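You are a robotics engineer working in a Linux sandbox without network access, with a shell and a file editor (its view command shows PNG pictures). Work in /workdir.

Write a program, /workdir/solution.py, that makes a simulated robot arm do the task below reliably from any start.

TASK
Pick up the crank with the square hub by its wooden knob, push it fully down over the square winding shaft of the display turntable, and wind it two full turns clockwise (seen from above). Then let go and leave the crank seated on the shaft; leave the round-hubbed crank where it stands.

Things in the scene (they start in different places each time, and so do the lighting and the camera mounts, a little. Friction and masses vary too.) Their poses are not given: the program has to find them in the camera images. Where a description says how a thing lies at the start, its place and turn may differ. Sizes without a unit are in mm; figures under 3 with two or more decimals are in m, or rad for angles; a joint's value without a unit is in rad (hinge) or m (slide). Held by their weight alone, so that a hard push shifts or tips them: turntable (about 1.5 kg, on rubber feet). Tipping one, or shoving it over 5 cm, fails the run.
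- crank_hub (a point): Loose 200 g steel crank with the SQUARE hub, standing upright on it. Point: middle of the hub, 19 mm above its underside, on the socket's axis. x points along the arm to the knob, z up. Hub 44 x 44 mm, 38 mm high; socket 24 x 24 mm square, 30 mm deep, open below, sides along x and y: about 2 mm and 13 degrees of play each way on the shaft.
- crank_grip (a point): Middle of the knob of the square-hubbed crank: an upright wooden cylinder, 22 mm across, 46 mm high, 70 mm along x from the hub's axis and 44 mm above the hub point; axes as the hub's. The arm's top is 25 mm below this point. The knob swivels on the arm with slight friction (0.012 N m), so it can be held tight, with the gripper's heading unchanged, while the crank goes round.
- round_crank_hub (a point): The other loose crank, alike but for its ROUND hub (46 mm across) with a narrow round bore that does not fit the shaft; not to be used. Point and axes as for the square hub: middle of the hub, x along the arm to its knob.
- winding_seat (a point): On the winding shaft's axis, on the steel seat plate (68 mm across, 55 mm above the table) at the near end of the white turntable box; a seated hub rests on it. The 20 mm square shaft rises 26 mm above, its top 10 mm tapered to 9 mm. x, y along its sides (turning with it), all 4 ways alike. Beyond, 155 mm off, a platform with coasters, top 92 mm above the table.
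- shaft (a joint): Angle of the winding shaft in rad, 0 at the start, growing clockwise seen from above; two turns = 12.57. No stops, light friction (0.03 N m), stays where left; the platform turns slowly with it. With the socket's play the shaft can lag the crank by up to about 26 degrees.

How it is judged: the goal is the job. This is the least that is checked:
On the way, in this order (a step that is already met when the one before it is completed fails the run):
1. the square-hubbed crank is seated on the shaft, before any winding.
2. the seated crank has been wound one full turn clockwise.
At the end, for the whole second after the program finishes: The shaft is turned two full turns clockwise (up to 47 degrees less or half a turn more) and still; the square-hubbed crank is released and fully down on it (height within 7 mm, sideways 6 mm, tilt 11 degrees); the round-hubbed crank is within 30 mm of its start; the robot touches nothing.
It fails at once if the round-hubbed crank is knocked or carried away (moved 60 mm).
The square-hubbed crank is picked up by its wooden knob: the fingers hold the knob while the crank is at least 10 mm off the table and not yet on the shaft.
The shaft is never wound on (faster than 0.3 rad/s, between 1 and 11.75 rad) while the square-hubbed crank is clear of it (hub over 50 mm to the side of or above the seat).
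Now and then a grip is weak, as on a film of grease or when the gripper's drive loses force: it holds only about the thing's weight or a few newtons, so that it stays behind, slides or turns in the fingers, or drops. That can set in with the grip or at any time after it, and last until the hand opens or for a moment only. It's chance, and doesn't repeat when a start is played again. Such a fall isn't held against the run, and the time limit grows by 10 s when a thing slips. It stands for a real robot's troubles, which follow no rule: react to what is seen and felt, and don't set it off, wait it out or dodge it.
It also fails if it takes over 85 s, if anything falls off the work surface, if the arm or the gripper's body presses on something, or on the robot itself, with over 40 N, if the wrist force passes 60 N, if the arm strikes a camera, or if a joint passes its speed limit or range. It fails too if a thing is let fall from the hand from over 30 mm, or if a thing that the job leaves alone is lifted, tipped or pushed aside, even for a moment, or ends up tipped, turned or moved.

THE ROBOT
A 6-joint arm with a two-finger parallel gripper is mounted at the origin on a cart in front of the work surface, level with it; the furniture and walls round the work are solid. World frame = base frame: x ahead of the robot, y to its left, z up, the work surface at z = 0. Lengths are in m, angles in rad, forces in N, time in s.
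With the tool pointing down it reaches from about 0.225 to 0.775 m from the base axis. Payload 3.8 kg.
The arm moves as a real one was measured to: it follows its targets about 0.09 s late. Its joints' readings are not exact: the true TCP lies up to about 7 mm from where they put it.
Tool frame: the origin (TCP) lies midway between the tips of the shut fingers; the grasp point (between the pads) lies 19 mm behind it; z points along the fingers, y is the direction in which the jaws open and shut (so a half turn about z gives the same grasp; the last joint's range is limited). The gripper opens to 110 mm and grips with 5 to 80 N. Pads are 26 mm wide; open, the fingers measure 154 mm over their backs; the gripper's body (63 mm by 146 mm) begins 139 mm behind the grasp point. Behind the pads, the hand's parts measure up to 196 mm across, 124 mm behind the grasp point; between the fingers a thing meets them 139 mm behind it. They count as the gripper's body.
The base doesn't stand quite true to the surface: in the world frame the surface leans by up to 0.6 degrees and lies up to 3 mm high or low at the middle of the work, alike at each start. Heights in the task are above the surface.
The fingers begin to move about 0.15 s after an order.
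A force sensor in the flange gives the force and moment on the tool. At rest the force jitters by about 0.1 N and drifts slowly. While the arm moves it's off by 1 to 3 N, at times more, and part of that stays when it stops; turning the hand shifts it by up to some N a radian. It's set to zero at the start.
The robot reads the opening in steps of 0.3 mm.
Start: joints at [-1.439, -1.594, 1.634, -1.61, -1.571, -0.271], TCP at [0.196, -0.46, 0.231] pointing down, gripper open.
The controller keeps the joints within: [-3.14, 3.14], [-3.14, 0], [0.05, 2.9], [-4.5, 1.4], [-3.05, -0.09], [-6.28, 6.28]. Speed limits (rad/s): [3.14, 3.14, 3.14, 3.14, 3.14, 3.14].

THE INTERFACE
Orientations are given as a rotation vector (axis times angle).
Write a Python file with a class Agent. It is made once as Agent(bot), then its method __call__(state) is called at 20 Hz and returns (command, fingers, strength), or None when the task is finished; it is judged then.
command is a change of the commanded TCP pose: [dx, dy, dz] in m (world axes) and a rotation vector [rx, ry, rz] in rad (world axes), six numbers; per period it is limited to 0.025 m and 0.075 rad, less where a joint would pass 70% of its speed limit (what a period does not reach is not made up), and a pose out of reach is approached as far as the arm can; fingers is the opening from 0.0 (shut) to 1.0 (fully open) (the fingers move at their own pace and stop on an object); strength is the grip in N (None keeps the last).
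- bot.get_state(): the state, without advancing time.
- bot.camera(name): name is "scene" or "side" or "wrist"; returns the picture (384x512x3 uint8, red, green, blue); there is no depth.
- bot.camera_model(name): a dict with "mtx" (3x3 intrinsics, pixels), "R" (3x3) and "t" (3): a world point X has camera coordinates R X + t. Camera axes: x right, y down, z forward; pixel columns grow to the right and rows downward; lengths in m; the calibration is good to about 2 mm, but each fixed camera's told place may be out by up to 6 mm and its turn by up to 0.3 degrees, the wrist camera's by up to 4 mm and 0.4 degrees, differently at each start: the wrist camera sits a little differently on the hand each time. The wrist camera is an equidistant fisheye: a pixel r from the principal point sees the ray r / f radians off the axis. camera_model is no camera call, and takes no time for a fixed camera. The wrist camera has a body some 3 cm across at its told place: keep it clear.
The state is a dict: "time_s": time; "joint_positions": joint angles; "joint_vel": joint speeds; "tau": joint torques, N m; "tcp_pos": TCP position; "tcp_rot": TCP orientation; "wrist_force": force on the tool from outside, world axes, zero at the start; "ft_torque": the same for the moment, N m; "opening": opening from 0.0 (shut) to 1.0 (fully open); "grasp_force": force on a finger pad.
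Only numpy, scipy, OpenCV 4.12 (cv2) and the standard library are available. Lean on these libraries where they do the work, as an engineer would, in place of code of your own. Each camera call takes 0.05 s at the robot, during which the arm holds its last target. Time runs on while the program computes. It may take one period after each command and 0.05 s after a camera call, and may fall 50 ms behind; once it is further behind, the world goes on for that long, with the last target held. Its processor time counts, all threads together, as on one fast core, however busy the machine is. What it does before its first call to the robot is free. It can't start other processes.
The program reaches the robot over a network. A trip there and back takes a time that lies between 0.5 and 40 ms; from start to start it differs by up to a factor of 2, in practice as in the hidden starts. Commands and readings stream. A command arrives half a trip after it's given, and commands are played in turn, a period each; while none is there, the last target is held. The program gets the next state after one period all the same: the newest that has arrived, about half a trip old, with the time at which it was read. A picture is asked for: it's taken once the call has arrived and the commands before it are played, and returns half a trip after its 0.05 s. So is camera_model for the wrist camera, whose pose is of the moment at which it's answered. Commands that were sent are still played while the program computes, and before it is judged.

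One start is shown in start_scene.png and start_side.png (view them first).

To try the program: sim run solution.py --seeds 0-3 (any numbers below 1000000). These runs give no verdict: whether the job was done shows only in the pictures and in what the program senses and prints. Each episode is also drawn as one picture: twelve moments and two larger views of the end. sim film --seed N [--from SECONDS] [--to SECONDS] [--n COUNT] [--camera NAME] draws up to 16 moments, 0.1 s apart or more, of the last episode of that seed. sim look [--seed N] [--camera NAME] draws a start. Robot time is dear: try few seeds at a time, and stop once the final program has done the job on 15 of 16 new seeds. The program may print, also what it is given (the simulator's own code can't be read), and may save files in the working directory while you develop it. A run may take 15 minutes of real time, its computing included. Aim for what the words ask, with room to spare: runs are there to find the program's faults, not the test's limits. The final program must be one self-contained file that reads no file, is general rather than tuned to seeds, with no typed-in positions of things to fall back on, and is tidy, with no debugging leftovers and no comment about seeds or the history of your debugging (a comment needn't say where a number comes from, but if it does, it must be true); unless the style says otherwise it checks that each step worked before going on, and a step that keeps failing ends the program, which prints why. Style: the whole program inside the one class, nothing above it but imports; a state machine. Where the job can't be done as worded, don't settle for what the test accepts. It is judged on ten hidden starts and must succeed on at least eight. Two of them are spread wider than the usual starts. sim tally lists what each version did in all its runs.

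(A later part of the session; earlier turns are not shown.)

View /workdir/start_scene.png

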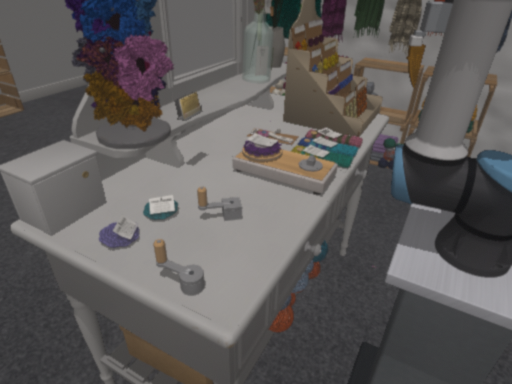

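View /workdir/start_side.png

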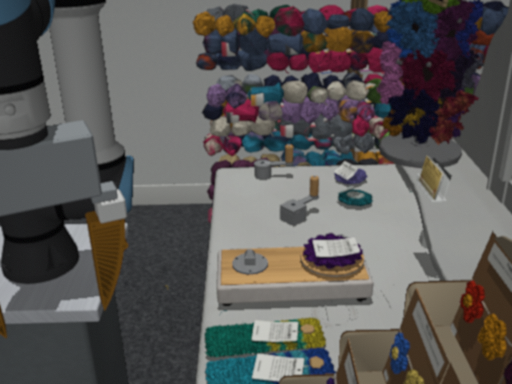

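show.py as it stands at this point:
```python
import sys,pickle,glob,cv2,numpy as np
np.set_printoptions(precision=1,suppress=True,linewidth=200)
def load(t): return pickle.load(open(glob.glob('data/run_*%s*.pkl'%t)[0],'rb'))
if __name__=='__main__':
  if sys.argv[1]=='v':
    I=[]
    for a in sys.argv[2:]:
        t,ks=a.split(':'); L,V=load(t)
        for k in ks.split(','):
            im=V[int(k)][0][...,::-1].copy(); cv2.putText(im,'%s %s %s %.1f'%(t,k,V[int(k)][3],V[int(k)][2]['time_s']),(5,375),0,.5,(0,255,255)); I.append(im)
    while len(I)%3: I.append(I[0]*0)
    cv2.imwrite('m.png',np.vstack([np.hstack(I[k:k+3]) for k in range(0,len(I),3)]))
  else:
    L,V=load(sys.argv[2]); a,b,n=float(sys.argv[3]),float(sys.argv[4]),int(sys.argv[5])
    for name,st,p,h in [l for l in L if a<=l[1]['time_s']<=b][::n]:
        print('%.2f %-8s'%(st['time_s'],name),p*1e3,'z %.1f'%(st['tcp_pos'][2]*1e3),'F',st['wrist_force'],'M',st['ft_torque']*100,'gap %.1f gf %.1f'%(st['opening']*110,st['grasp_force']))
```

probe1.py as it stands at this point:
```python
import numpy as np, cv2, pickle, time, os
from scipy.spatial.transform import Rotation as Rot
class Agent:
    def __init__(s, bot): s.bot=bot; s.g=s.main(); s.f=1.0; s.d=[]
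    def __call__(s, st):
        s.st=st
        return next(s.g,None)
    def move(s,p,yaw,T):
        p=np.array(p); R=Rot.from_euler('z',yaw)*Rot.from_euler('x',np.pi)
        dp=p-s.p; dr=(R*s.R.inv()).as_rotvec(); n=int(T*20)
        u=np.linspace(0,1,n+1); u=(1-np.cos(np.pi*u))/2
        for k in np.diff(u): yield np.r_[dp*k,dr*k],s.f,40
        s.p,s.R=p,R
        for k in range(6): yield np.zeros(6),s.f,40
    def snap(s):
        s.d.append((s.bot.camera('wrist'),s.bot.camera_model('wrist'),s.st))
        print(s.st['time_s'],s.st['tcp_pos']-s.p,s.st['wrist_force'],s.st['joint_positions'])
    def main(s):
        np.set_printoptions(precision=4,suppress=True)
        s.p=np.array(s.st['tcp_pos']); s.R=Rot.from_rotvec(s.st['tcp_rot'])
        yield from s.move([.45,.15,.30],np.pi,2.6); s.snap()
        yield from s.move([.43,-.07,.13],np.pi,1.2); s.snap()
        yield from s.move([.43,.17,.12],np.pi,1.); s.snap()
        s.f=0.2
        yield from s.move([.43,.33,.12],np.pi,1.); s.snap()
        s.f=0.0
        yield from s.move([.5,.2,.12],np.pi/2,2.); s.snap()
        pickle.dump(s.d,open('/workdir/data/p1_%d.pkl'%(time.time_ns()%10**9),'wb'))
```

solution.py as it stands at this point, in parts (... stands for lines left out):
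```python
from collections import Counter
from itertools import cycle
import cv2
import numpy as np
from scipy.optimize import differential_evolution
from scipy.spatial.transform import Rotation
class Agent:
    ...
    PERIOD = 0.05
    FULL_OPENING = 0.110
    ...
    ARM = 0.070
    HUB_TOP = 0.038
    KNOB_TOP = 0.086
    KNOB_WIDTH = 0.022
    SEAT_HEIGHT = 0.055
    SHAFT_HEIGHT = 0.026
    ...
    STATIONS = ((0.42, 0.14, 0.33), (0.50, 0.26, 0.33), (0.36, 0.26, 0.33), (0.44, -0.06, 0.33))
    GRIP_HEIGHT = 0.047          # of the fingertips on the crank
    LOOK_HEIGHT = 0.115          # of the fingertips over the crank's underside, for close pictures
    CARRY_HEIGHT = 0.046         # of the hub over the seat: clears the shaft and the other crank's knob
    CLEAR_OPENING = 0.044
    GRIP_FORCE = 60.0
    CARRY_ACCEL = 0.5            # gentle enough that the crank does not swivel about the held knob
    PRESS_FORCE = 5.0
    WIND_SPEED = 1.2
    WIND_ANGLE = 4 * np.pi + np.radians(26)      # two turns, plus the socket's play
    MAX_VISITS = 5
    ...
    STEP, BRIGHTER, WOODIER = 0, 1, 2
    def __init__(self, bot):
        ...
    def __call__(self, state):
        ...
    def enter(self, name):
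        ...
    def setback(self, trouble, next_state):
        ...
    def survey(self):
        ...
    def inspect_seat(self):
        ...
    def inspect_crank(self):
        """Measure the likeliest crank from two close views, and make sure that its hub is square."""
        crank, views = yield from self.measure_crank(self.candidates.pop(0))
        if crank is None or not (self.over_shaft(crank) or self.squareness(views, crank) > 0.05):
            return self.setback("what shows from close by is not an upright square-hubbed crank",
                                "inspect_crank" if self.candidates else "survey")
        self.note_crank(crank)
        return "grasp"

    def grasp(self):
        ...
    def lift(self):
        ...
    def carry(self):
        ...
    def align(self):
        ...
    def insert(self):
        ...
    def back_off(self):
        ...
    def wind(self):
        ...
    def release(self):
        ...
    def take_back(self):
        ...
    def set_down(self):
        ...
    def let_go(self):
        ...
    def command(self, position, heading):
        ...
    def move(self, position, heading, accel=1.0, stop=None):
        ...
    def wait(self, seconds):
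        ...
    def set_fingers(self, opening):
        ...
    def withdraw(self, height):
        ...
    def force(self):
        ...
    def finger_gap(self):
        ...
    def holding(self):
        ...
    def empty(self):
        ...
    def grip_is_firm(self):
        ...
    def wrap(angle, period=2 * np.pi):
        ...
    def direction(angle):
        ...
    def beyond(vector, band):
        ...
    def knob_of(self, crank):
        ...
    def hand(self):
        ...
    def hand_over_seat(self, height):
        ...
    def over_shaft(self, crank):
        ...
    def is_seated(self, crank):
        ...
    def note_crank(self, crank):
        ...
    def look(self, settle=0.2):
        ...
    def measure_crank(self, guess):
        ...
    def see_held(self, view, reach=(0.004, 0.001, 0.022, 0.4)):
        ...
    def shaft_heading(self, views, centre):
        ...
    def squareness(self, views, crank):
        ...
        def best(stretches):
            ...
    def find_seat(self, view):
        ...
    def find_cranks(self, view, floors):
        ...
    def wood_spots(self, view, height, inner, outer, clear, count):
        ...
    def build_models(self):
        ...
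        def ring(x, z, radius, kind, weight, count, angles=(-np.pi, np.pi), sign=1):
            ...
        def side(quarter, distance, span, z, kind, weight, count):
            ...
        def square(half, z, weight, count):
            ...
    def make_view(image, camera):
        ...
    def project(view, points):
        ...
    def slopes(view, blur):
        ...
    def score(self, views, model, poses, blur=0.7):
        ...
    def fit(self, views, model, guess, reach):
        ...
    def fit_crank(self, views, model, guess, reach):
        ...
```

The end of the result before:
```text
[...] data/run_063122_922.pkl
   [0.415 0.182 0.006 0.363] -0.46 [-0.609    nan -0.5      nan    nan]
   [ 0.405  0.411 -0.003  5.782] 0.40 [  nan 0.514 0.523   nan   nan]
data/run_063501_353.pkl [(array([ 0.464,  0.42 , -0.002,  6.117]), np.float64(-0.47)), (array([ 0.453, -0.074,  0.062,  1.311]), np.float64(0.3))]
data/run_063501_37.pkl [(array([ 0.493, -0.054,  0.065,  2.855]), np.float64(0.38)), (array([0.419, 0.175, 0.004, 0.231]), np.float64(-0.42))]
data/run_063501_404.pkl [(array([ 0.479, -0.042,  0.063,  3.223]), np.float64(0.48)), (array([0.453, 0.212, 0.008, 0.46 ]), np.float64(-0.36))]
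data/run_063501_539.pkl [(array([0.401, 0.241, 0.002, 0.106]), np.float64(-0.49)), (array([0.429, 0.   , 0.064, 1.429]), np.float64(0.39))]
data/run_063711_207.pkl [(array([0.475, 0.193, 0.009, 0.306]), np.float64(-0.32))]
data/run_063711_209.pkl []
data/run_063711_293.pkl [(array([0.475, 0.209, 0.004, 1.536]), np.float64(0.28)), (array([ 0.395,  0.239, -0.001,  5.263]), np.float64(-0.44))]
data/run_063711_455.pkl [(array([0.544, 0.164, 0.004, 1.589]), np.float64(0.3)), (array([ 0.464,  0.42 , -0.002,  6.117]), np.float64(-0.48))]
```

```bash
cd /workdir; sed -i 's/self.squareness(views, crank) > 0.05/self.squareness(views, crank) > 0.1/' solution.py; cat > faulttail.py <<'E'

Dev=Agent
class Agent(Dev):
    t0=None
    def win(s,cond,dur):
        if s.t0 is None and cond: s.t0=s.state['time_s']; print('   FAULT',FAULT,s.t0)
        return s.t0 is not None and s.state['time_s']-s.t0<dur
    def command(s,p,h):
        c,f,g=super().command(p,h)
        z=s.state['tcp_pos'][2]
        if FAULT=='A' and s.win(s.name=='lift',0.45): return c,28/110,g
        if FAULT=='B' and s.win(s.name=='carry' and z>.15,0.07): return c,34/110,g
        if FAULT=='C' and s.win(s.name=='wind' and s.wound>2.9,0.5): return c,60/110,g
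        if FAULT=='E' and s.win(s.name=='carry' and z>.12,0.8): return c,(22.5+(s.state['time_s']-s.t0)*14)/110,5
        if FAULT=='F' and s.win(s.name=='align',0.6): return c,(22.5+(s.state['time_s']-s.t0)*20)/110,5
        return c,f,g
    def holding(s):
        if FAULT=='C' and s.t0 is not None and s.state['time_s']-s.t0<0.8: return True
        return super().holding()
    def shaft_heading(s,v,c):
        return super().shaft_heading(v,c)+(np.radians(43) if FAULT=='D' else 0)
E
cat > fault.sh <<'E'
for x in "$@"; do F=${x%:*}; S=${x#*:}; (cat solution.py devtail.py; echo "FAULT='$F'"; cat faulttail.py) > fault_$F.py; sim run fault_$F.py --seeds $S > log_$F.txt 2>&1; echo == $F; grep -vE "printed|v[0-4] |-> inspect_seat.*xx" log_$F.txt | cut -c1-140; done
E
bash fault.sh A:10 B:11 C:12 D:13 E:4 F:15
```

```text
== A
seed 10: ran (48.02 s, 1.87 s of it while the program computed)
  peaks (forces smoothed over 0.04 s; joint_speed as a share of its limit): {'wrist_N': 12.08, 'joint_speed': 0.39}
    3.0 -> inspect_seat 064308_717 gap 109.9 gf 0  
    6.3 -> inspect_crank  gap 109.9 gf 0 seat [ 0.4858 -0.0811  0.0578 -1.7802] 
    8.9 -> grasp  gap 109.9 gf 0  
         v5 crank [ 0.0002 -0.0727 -0.0477  1.5734] q 0.58 dot 0.79 cap 0.70 sq 0.32
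    11.6 -> lift  gap 18.5 gf 60  
       FAULT A 11.575
         v6 crank [ 0.0014 -0.0729 -0.0696  1.5703] q 0.59 dot 0.80 cap 0.71 sq 0.40
    12.4 s: the crank did not come up firmly with the hand
    12.4 -> set_down  gap 17.7 gf 60  
    12.9 -> let_go  gap 17.7 gf 60  
    14.3 -> survey  gap 44.0 gf 0  
         v7 crank [0.407  0.3348 0.0034 5.106 ] q 0.66 dot 0.80 cap 0.69 sq 0.44
         v7 crank [0.4851 0.3598 0.004  0.229 ] q 0.69 dot 0.79 cap 0.68 sq -0.57
         v7 NO crank q 0.41
         v7 NO crank q 0.43
    15.7 -> inspect_seat 064308_717 gap 109.9 gf 0  
         v9 plate [ 0.4858 -0.0811  0.0577 -1.7802] q 0.71
    19.0 -> inspect_crank  gap 109.9 gf 0 seat [ 0.4858 -0.0811  0.0577 -0.2269] 
         v11 crank [0.4059 0.334  0.0031 5.1104] q 0.67 dot 0.75 cap 0.73 sq 0.42
    21.5 -> grasp  gap 109.9 gf 0  
         v12 crank [ 0.0004 -0.0727 -0.0475  1.5783] q 0.58 dot 0.78 cap 0.71 sq 0.29
    24.1 -> lift  gap 18.5 gf 60  
         v13 crank [ 0.0005 -0.0728 -0.0484  1.5728] q 0.56 dot 0.78 cap 0.72 sq 0.29
    24.9 -> carry  gap 18.5 gf 60  
    28.4 -> align  gap 18.5 gf 60  
         v14 crank [ 0.0003 -0.0728 -0.0472  1.578 ] q 0.57 dot 0.78 cap 0.72 sq 0.30
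         v14 plate [ 0.4864 -0.0807  0.0577 -0.2269] q 0.37
    29.3 -> insert  gap 18.5 gf 60 seat [ 0.4864 -0.0807  0.0577 -0.2269] 
         v15 crank [ 0.0009 -0.0728 -0.0483  1.5802] q 0.58 dot 0.80 cap 0.73 sq 0.29
    31.8 -> wind  gap 18.5 gf 60  
    43.4 -> release  gap 18.5 gf 60  
         v17 crank [ 0.488  -0.0803  0.0602 -8.5406] q 0.69 dot 0.78 cap 0.71 sq 0.40
    46.6 -> done 064308_717 gap 44.0 gf 0  
    Done: the crank is seated and has been wound 2.07 turns.
seed 10 drawn, picture: /workdir/pics/film_25_10.png
1 run
== B
seed 11: stopped at 10.07 s: the force at the wrist passed 60 N (10.07 s, 0.87 s of it while the program computed)
  peaks (forces smoothed over 0.04 s; joint_speed as a share of its limit): {'wrist_N': 64.2, 'joint_speed': 0.4}
    3.0 s: no upright square-hubbed crank is in sight
    3.0 -> survey  gap 109.9 gf 0  
    4.7 -> inspect_seat 064501_716 gap 109.9 gf 0  
    8.0 -> inspect_crank  gap 109.9 gf 0 seat [ 0.4322 -0.0072  0.0581 -1.8675] 
seed 11 drawn, picture: /workdir/pics/film_26_11.png
1 run
== C
seed 12: ran (53.24 s, 2.8 s of it while the program computed)
  peaks (forces smoothed over 0.04 s; joint_speed as a share of its limit): {'wrist_N': 5.76, 'joint_speed': 0.5}
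    3.0 -> inspect_seat 064534_4 gap 109.9 gf 0  
    5.9 -> inspect_crank  gap 109.9 gf 0 seat [ 0.4391  0.0434  0.0617 -1.7628] 
    8.9 -> grasp  gap 109.9 gf 0  
         v5 crank [ 0.0002  0.0696 -0.0472 -1.5811] q 0.55 dot 0.77 cap 0.69 sq 0.33
    11.6 -> lift  gap 18.3 gf 60  
         v6 crank [ 0.0004  0.0695 -0.0486 -1.577 ] q 0.58 dot 0.79 cap 0.70 sq 0.34
    12.4 -> carry  gap 18.3 gf 60  
    15.5 -> align  gap 18.3 gf 60  
         v7 crank [ 0.0004  0.0695 -0.0494 -1.5736] q 0.59 dot 0.81 cap 0.71 sq 0.37
         v7 plate [ 0.4374  0.0435  0.0617 -1.7628] q 0.38
    16.3 -> insert  gap 18.3 gf 60 seat [ 0.4374  0.0435  0.0617 -1.7628] 
         v8 crank [ 0.0004  0.0696 -0.0492 -1.5736] q 0.59 dot 0.79 cap 0.70 sq 0.43
    19.2 -> wind  gap 18.3 gf 60  
       FAULT C 22.0083
    22.9 s: the knob was lost while winding
    22.9 -> let_go  gap 5.3 gf 0  
    24.2 -> survey  gap 44.0 gf 0  
         v9 crank [0.4137 0.3693 0.0064 6.2275] q 0.70 dot 0.83 cap 0.66 sq -0.49
         v9 NO crank q 0.46
    26.4 s: no upright square-hubbed crank is in sight
    26.4 -> survey  gap 109.9 gf 0  
         v10 crank [0.4122 0.3708 0.0023 6.2296] q 0.69 dot 0.84 cap 0.70 sq -0.38
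         v10 NO crank q 0.41
    28.0 s: no upright square-hubbed crank is in sight
    28.0 -> survey  gap 109.9 gf 0  
         v11 crank [0.4135 0.3702 0.0059 6.2218] q 0.69 dot 0.83 cap 0.68 sq -0.34
         v11 NO crank q 0.38
    29.7 s: no upright square-hubbed crank is in sight
    29.7 -> survey  gap 109.9 gf 0  
         v12 crank [0.4138 0.3698 0.0036 6.2291] q 0.60 dot 0.77 cap 0.50 sq -0.49
         v12 crank [0.4387 0.0441 0.0628 0.0054] q 0.66 dot 0.84 cap 0.70 sq 0.46
    32.2 -> inspect_crank  gap 109.9 gf 0 seat [ 0.4374  0.0435  0.0617 -1.7628] 
         v14 crank [0.4373 0.0443 0.0629 0.0073] q 0.67 dot 0.85 cap 0.70 sq 0.47
    36.0 -> grasp  gap 109.9 gf 0  
         v15 crank [ 0.0002 -0.0704 -0.0473 -4.7087] q 0.60 dot 0.84 cap 0.69 sq 0.30
    38.6 -> insert  gap 18.5 gf 60 seat [ 0.4374  0.0435  0.0617 -1.7628] 
         v16 crank [-0.     -0.0705 -0.0474 -4.7111] q 0.59 dot 0.83 cap 0.69 sq 0.27
    39.4 -> wind  gap 18.5 gf 60  
    48.6 -> release  gap 18.5 gf 60  
         v18 crank [  0.4375   0.0439   0.0625 -10.0561] q 0.69 dot 0.82 cap 0.67 sq 0.55
    51.8 -> done 064534_4 gap 44.0 gf 0  
    Done: the crank is seated and has been wound 2.07 turns.
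seed 12 drawn, picture: /workdir/pics/film_27_12.png
1 run
== D
seed 13: ran (41.44 s, 0.74 s of it while the program computed)
  peaks (forces smoothed over 0.04 s; joint_speed as a share of its limit): {'wrist_N': 8.35, 'joint_speed': 0.39}
    3.0 -> inspect_seat 064730_924 gap 109.9 gf 0  
    5.9 -> inspect_crank  gap 109.9 gf 0 seat [ 0.4235 -0.0171  0.0611 -0.9774] 
    9.8 -> grasp  gap 109.9 gf 0  
         v5 crank [-0.0006  0.0721 -0.0459 -1.5774] q 0.57 dot 0.77 cap 0.68 sq 0.35
    12.5 -> lift  gap 18.5 gf 60  
         v6 crank [-0.0005  0.0721 -0.047  -1.5738] q 0.58 dot 0.81 cap 0.68 sq 0.32
    13.3 -> carry  gap 18.5 gf 60  
    16.4 -> align  gap 18.5 gf 60  
         v7 crank [-0.0011  0.0721 -0.0466 -1.5688] q 0.58 dot 0.78 cap 0.67 sq 0.35
         v7 plate [ 0.425  -0.0128  0.0611 -0.9774] q 0.36
    17.3 -> insert  gap 18.5 gf 60 seat [ 0.425  -0.0128  0.0611 -0.9774] 
         v8 crank [-0.0017  0.072  -0.045  -1.5667] q 0.58 dot 0.82 cap 0.68 sq 0.33
    19.4 s: the crank did not go down on the shaft
    19.4 -> back_off  gap 18.5 gf 60  
    20.3 -> align  gap 18.5 gf 60  
         v9 crank [-0.0013  0.0722 -0.0468 -1.5636] q 0.59 dot 0.80 cap 0.68 sq 0.34
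         v9 plate [ 0.425  -0.0128  0.0611  3.2134] q 0.35
    21.9 s: the hub was well off the shaft
    21.9 -> align  gap 18.5 gf 60  
         v10 crank [-0.0013  0.0722 -0.0467 -1.5646] q 0.58 dot 0.83 cap 0.67 sq 0.26
         v10 plate [ 0.4256 -0.014   0.0611  3.2134] q 0.35
    22.7 -> insert  gap 18.5 gf 60 seat [ 0.4256 -0.014   0.0611  3.2134] 
         v11 crank [-0.0014  0.0723 -0.046  -1.5658] q 0.58 dot 0.81 cap 0.69 sq 0.29
    25.1 -> wind  gap 18.5 gf 60  
    36.8 -> release  gap 18.5 gf 60  
         v13 crank [ 0.4247 -0.0148  0.0634 -9.784 ] q 0.67 dot 0.78 cap 0.65 sq 0.48
    40.0 -> done 064730_924 gap 44.0 gf 0  
    Done: the crank is seated and has been wound 2.07 turns.
seed 13 drawn, picture: /workdir/pics/film_28_13.png
1 run
== E
seed 4: ran (42.43 s, 0.75 s of it while the program computed)
  peaks (forces smoothed over 0.04 s; joint_speed as a share of its limit): {'wrist_N': 7.79, 'joint_speed': 0.42}
    3.0 -> inspect_seat 064856_669 gap 109.9 gf 0  
    6.0 -> inspect_crank  gap 109.9 gf 0 seat [ 0.452  -0.0766  0.0562 -0.2618] 
    9.1 -> grasp  gap 109.9 gf 0  
         v5 crank [-0.0001  0.0702 -0.047  -1.5679] q 0.57 dot 0.79 cap 0.71 sq 0.29
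    11.8 -> lift  gap 18.5 gf 60  
         v6 crank [ 0.0002  0.0705 -0.0485 -1.5647] q 0.58 dot 0.78 cap 0.70 sq 0.35
    12.6 -> carry  gap 18.5 gf 60  
       FAULT E 13.325
    15.8 -> align  gap 18.3 gf 60  
         v7 crank [ 0.001   0.0705 -0.0616 -1.5645] q 0.59 dot 0.78 cap 0.69 sq 0.35
         v7 plate [ 0.452  -0.0762  0.0562 -0.2618] q 0.38
    16.3 -> insert  gap 18.3 gf 60 seat [ 0.452  -0.0762  0.0562 -0.2618] 
         v8 crank [ 0.0007  0.0705 -0.0602 -1.5695] q 0.59 dot 0.79 cap 0.70 sq 0.33
    19.6 s: the grip has slipped on the knob
    19.6 -> release  gap 18.3 gf 60  
         v10 crank [ 0.453  -0.0744  0.0593  1.297 ] q 0.70 dot 0.80 cap 0.69 sq 0.42
    22.7 s: the crank is short of two turns
    22.7 -> grasp  gap 44.0 gf 0  
         v11 crank [ 0.0001  0.07   -0.0472 -1.5802] q 0.58 dot 0.78 cap 0.70 sq 0.35
    25.3 -> insert  gap 18.5 gf 60 seat [ 0.452  -0.0762  0.0562 -0.2618] 
         v12 crank [ 0.0004  0.0702 -0.0484 -1.577 ] q 0.57 dot 0.75 cap 0.70 sq 0.36
    26.1 -> wind  gap 18.5 gf 60  
    37.8 -> release  gap 18.5 gf 60  
         v14 crank [  0.4522  -0.0759   0.0585 -11.7017] q 0.68 dot 0.79 cap 0.68 sq 0.43
    41.0 -> done 064856_669 gap 44.0 gf 0  
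    Done: the crank is seated and has been wound 2.07 turns.
seed 4 drawn, picture: /workdir/pics/film_29_4.png
1 run
== F
seed 15: ran (44.18 s, 1.23 s of it while the program computed)
  peaks (forces smoothed over 0.04 s; joint_speed as a share of its limit): {'wrist_N': 6.63, 'joint_speed': 0.57}
    3.0 -> inspect_seat 065019_600 gap 109.9 gf 0  
    6.0 -> inspect_crank  gap 109.9 gf 0 seat [ 0.4935 -0.0175  0.0614  1.2915] 
    9.9 -> grasp  gap 109.9 gf 0  
         v5 crank [-0.     -0.0738 -0.0459 -4.6977] q 0.59 dot 0.81 cap 0.66 sq 0.26
    12.6 -> lift  gap 18.5 gf 60  
         v6 crank [ 0.0001 -0.0739 -0.0463 -4.6977] q 0.60 dot 0.81 cap 0.67 sq 0.27
    13.4 -> carry  gap 18.5 gf 60  
    16.7 -> align  gap 18.5 gf 60  
       FAULT F 16.7417
         v7 crank [ 0.0024 -0.0747 -0.0594 -4.7366] q 0.54 dot 0.84 cap 0.56 sq 0.24
         v7 plate [ 0.4897 -0.0204  0.0614  1.2915] q 0.32
    17.4 -> insert  gap 31.8 gf 0 seat [ 0.4897 -0.0204  0.0614  1.2915] 
    17.7 s: the knob was lost while seating the crank
    17.7 -> let_go  gap 3.4 gf 0  
    18.9 -> survey  gap 44.0 gf 0  
         v8 crank [0.5017 0.4203 0.0082 0.6955] q 0.70 dot 0.86 cap 0.60 sq -0.52
         v8 NO crank q 0.39
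         v8 crank [ 0.494  -0.0157  0.0625  5.9761] q 0.69 dot 0.84 cap 0.70 sq 0.49
    21.0 -> inspect_crank  gap 109.9 gf 0 seat [ 0.4897 -0.0204  0.0614  1.2915] 
         v10 crank [ 0.4914 -0.0197  0.0622  5.985 ] q 0.65 dot 0.83 cap 0.69 sq 0.47
    24.4 -> grasp  gap 109.9 gf 0  
         v11 crank [ 0.0003 -0.0736 -0.0466  1.5771] q 0.59 dot 0.83 cap 0.65 sq 0.23
    27.1 -> insert  gap 18.5 gf 60 seat [ 0.4897 -0.0204  0.0614  1.2915] 
         v12 crank [ 0.0003 -0.0737 -0.0466  1.5769] q 0.59 dot 0.84 cap 0.67 sq 0.26
    27.9 -> wind  gap 18.5 gf 60  
    39.5 -> release  gap 18.5 gf 60  
         v14 crank [ 0.4904 -0.0186  0.062  -7.0315] q 0.65 dot 0.78 cap 0.68 sq 0.47
    42.8 -> done 065019_600 gap 44.0 gf 0  
    Done: the crank is seated and has been wound 2.07 turns.
seed 15 drawn, picture: /workdir/pics/film_30_15.png
1 run
```

```bash
cd /workdir; cat log_B.txt; python3 show.py v 064534_4:9,10,11,12
```

View /workdir/pics/film_26_11.png

View /workdir/m.png

```text
seed 11: stopped at 10.07 s: the force at the wrist passed 60 N (10.07 s, 0.87 s of it while the program computed)
  peaks (forces smoothed over 0.04 s; joint_speed as a share of its limit): {'wrist_N': 64.2, 'joint_speed': 0.4}
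  printed:
         v0 plate [ 0.4323 -0.0067  0.0619  0.    ] q 0.71
         v0 crank [0.4474 0.3574 0.0008 0.1828] q 0.66 dot 0.80 cap 0.66 sq -0.50
    3.0 s: no upright square-hubbed crank is in sight
    3.0 -> survey  gap 109.9 gf 0  
         v1 crank [0.4467 0.3582 0.001  0.1808] q 0.66 dot 0.82 cap 0.71 sq -0.56
         v1 crank [0.6114 0.1244 0.0067 0.1897] q 0.66 dot 0.76 cap 0.69 sq 0.42
    4.7 -> inspect_seat 064501_716 gap 109.9 gf 0  
         v3 plate [ 0.4322 -0.0072  0.0581  0.    ] q 0.70
    8.0 -> inspect_crank  gap 109.9 gf 0 seat [ 0.4322 -0.0072  0.0581 -1.8675] 
seed 11 drawn, picture: /workdir/pics/film_26_11.png
1 run
```

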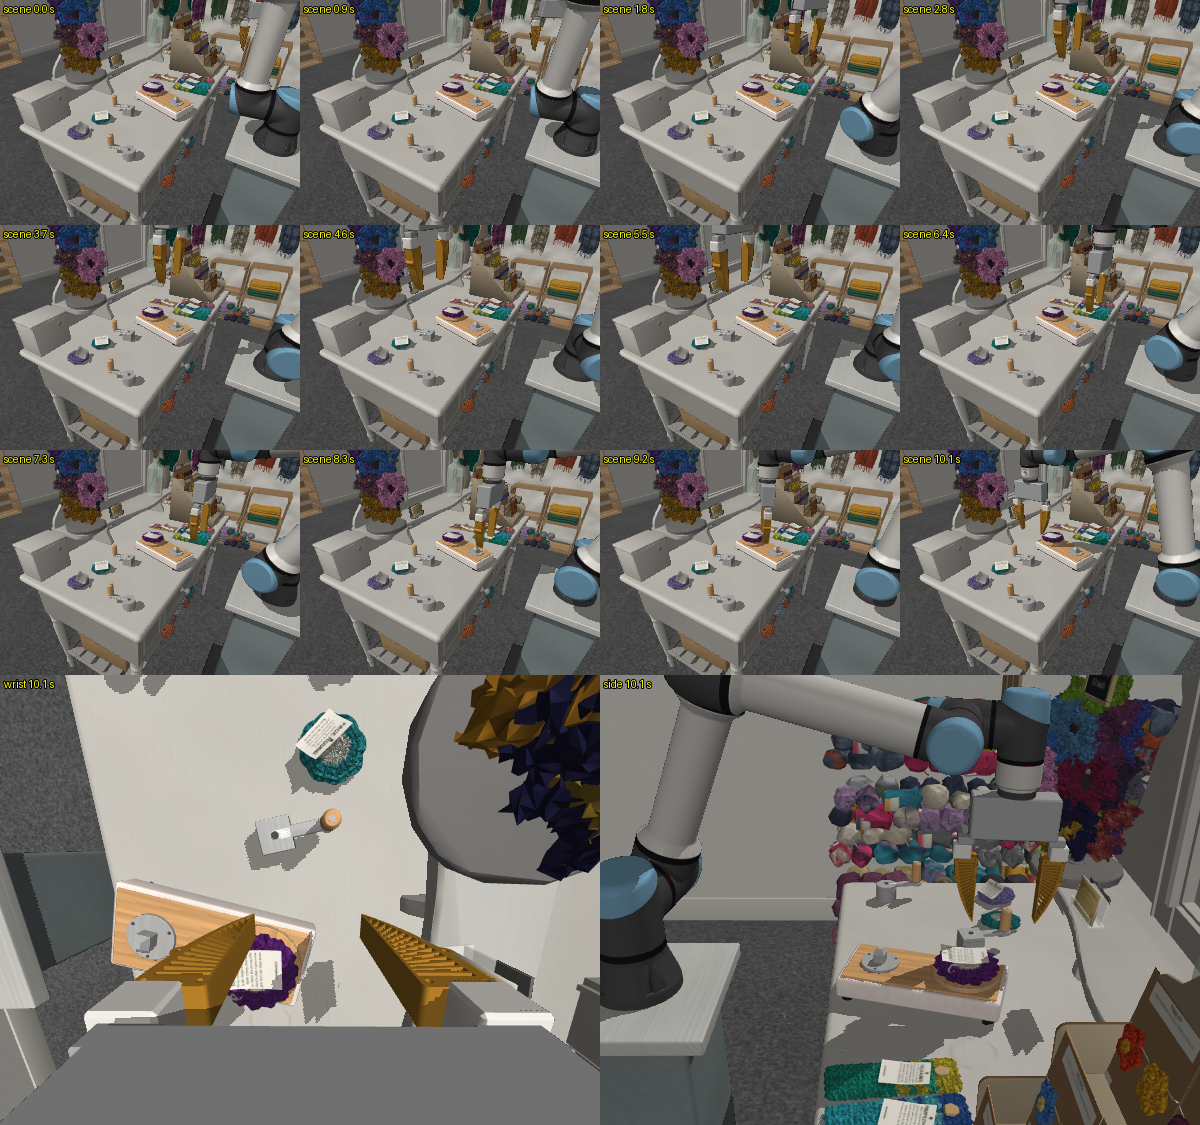

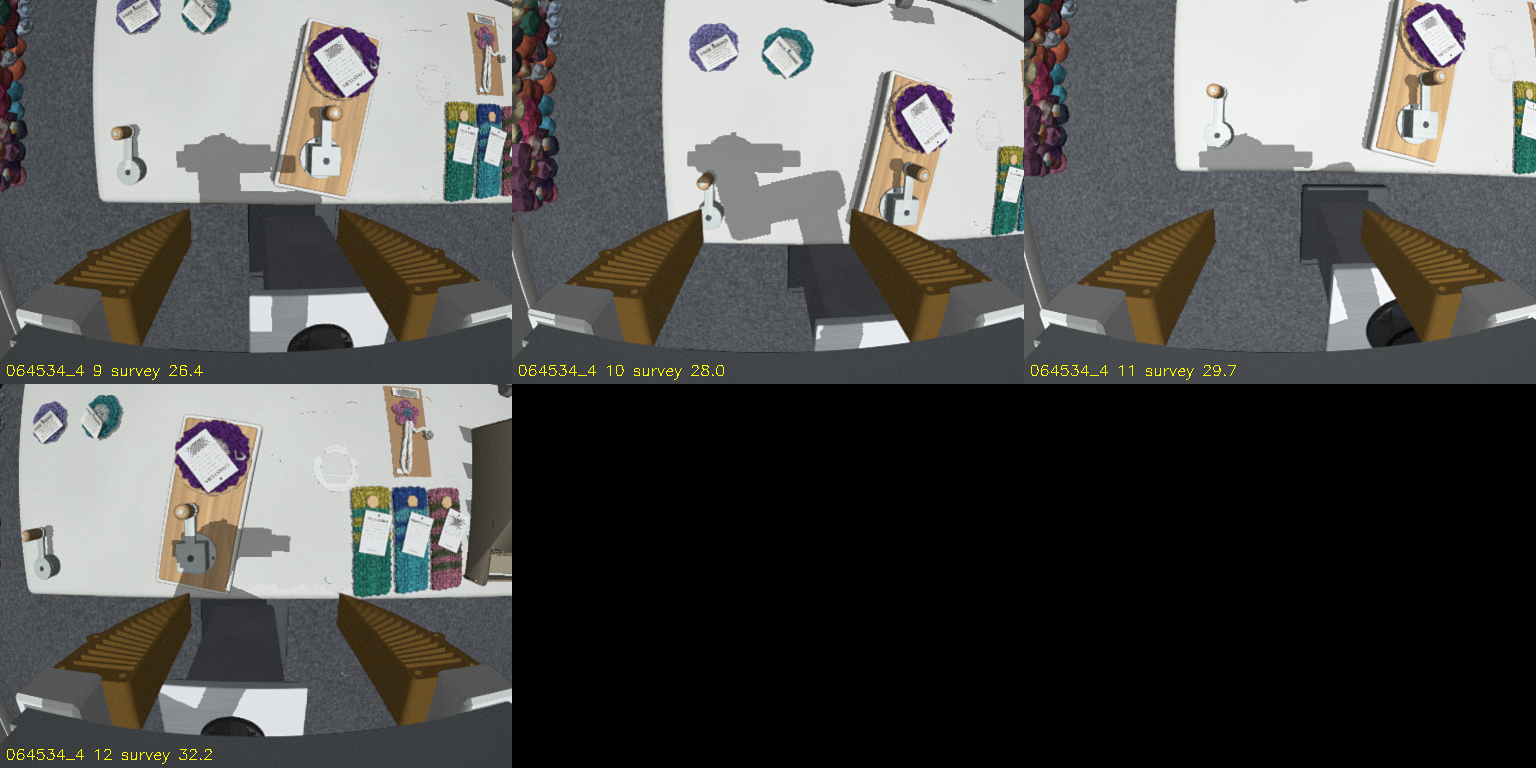

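```bash
cd /workdir; python3 - <<'E'
s=open('probe1.py').read()
s=s.replace("R=Rot.from_euler('z',yaw)*","R=Rot.from_euler('y',-0.5)*Rot.from_euler('z',yaw)*")
a=s.index("        yield from s.move([.45,.15"); b=s.index("        pickle.dump")
s=s[:a]+'''        yield from s.move([.45,-.25,.30],np.pi,2.0)
        for y in np.arange(-.2,.41,.06):
            yield from s.move([.55,y,.28],np.pi,.5); s.snap()
'''+s[b:].replace('p1_','p2_')
open('probe2.py','w').write(s)
E
sim run probe2.py --seeds 11 | head -3; cat > sweep.py <<'E'
from solution import *
import pickle,glob
d=pickle.load(open(glob.glob('data/p2_*')[0],'rb'))
cv2.imwrite('m2.png',np.vstack([np.hstack([d[k][0] for k in r]) for r in ((0,2,4),(6,8,10))])[...,::-1])
V=[Agent.make_view(i,m) for i,m,_ in d]; I=[cv2.GaussianBlur(i.astype(np.float32),None,.7) for i,_,_ in d]
pts=[];col=[]
u,v=np.meshgrid(np.arange(512.),np.arange(205.))
for k in range(1,len(V)-1):
    K=V[k]['mtx']; x=(u-K[0,2])/K[0,0]; y=(v-K[1,2])/K[0,0]; a=np.hypot(x,y)
    ray=np.dstack([x/a*np.sin(a),y/a*np.sin(a),np.cos(a)])@V[k]['R']; eye=-V[k]['R'].T@V[k]['t']
    D=1/np.linspace(1/.18,1/.8,150); C=[]
    for r in D:
        P=eye+ray*r
        C.append(cv2.blur(sum(np.abs(cv2.remap(I[j],Agent.project(V[j],P),None,1)-I[k][:205]).sum(2) for j in (k-1,k+1)),(7,7)))
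    C=np.array(C); b=C.argmin(0); m=C.min(0)
    C2=np.where(np.abs(np.arange(150)[:,None,None]-b)>4,C,1e9).min(0)
    ok=(m<0.55*C2)&(b>0)&(b<149)
    pts.append((eye+ray*D[b][...,None])[ok]); col.append(d[k][0][:205][ok])
P=np.vstack(pts); c=np.vstack(col); np.save('cloud.npy',P)
im=np.full((900,1500,3),255,np.uint8)
for i,(z0,z1) in enumerate(((.06,.15),(.15,.24),(.24,.6))):
    s=(P[:,2]>z0)&(P[:,2]<z1)&(P[:,0]>.5)&(P[:,0]<1)&(P[:,1]>-.4)&(P[:,1]<.499)
    im[((.5-P[s,1])*1000).astype(int),((P[s,0]-.5)*1000).astype(int)+500*i]=c[s]*.8
    for x in np.arange(.5,1,.05): cc=int((x-.5)*1000)+500*i; im[::3,cc]=(0,200,0); cv2.putText(im,'%.2f'%x,(cc,12),0,.35,(255,0,0))
    for y in np.arange(-.3,.5,.1): cc=int((.5-y)*1000); im[cc,::3]=(0,200,0); cv2.putText(im,'%.1f'%y,(500*i,cc),0,.35,(255,0,0))
cv2.imwrite('m.png',im[...,::-1])
s=(P[:,0]>.74)&(P[:,0]<.82)&(P[:,1]<0)&(P[:,1]>-.2)&(P[:,2]>.05); print(np.histogram(P[s,2],np.arange(.05,.25,.01)))
E
python3 sweep.py
```

View /workdir/m.png

View /workdir/m2.png

```text
seed 11: ran (12.98 s)
  peaks (forces smoothed over 0.04 s; joint_speed as a share of its limit): {'wrist_N': 2.65, 'joint_speed': 0.28}
  printed:
(array([  12,    0,    0,    0,    0,    5,   55,  119,  563, 1499, 1011,
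       1499,  736,  627,  669, 1053,  681,   48,    3]), array([0.05, 0.06, 0.07, 0.08, 0.09, 0.1 , 0.11, 0.12, 0.13, 0.14, 0.15,
       0.16, 0.17, 0.18, 0.19, 0.2 , 0.21, 0.22, 0.23, 0.24]))
```

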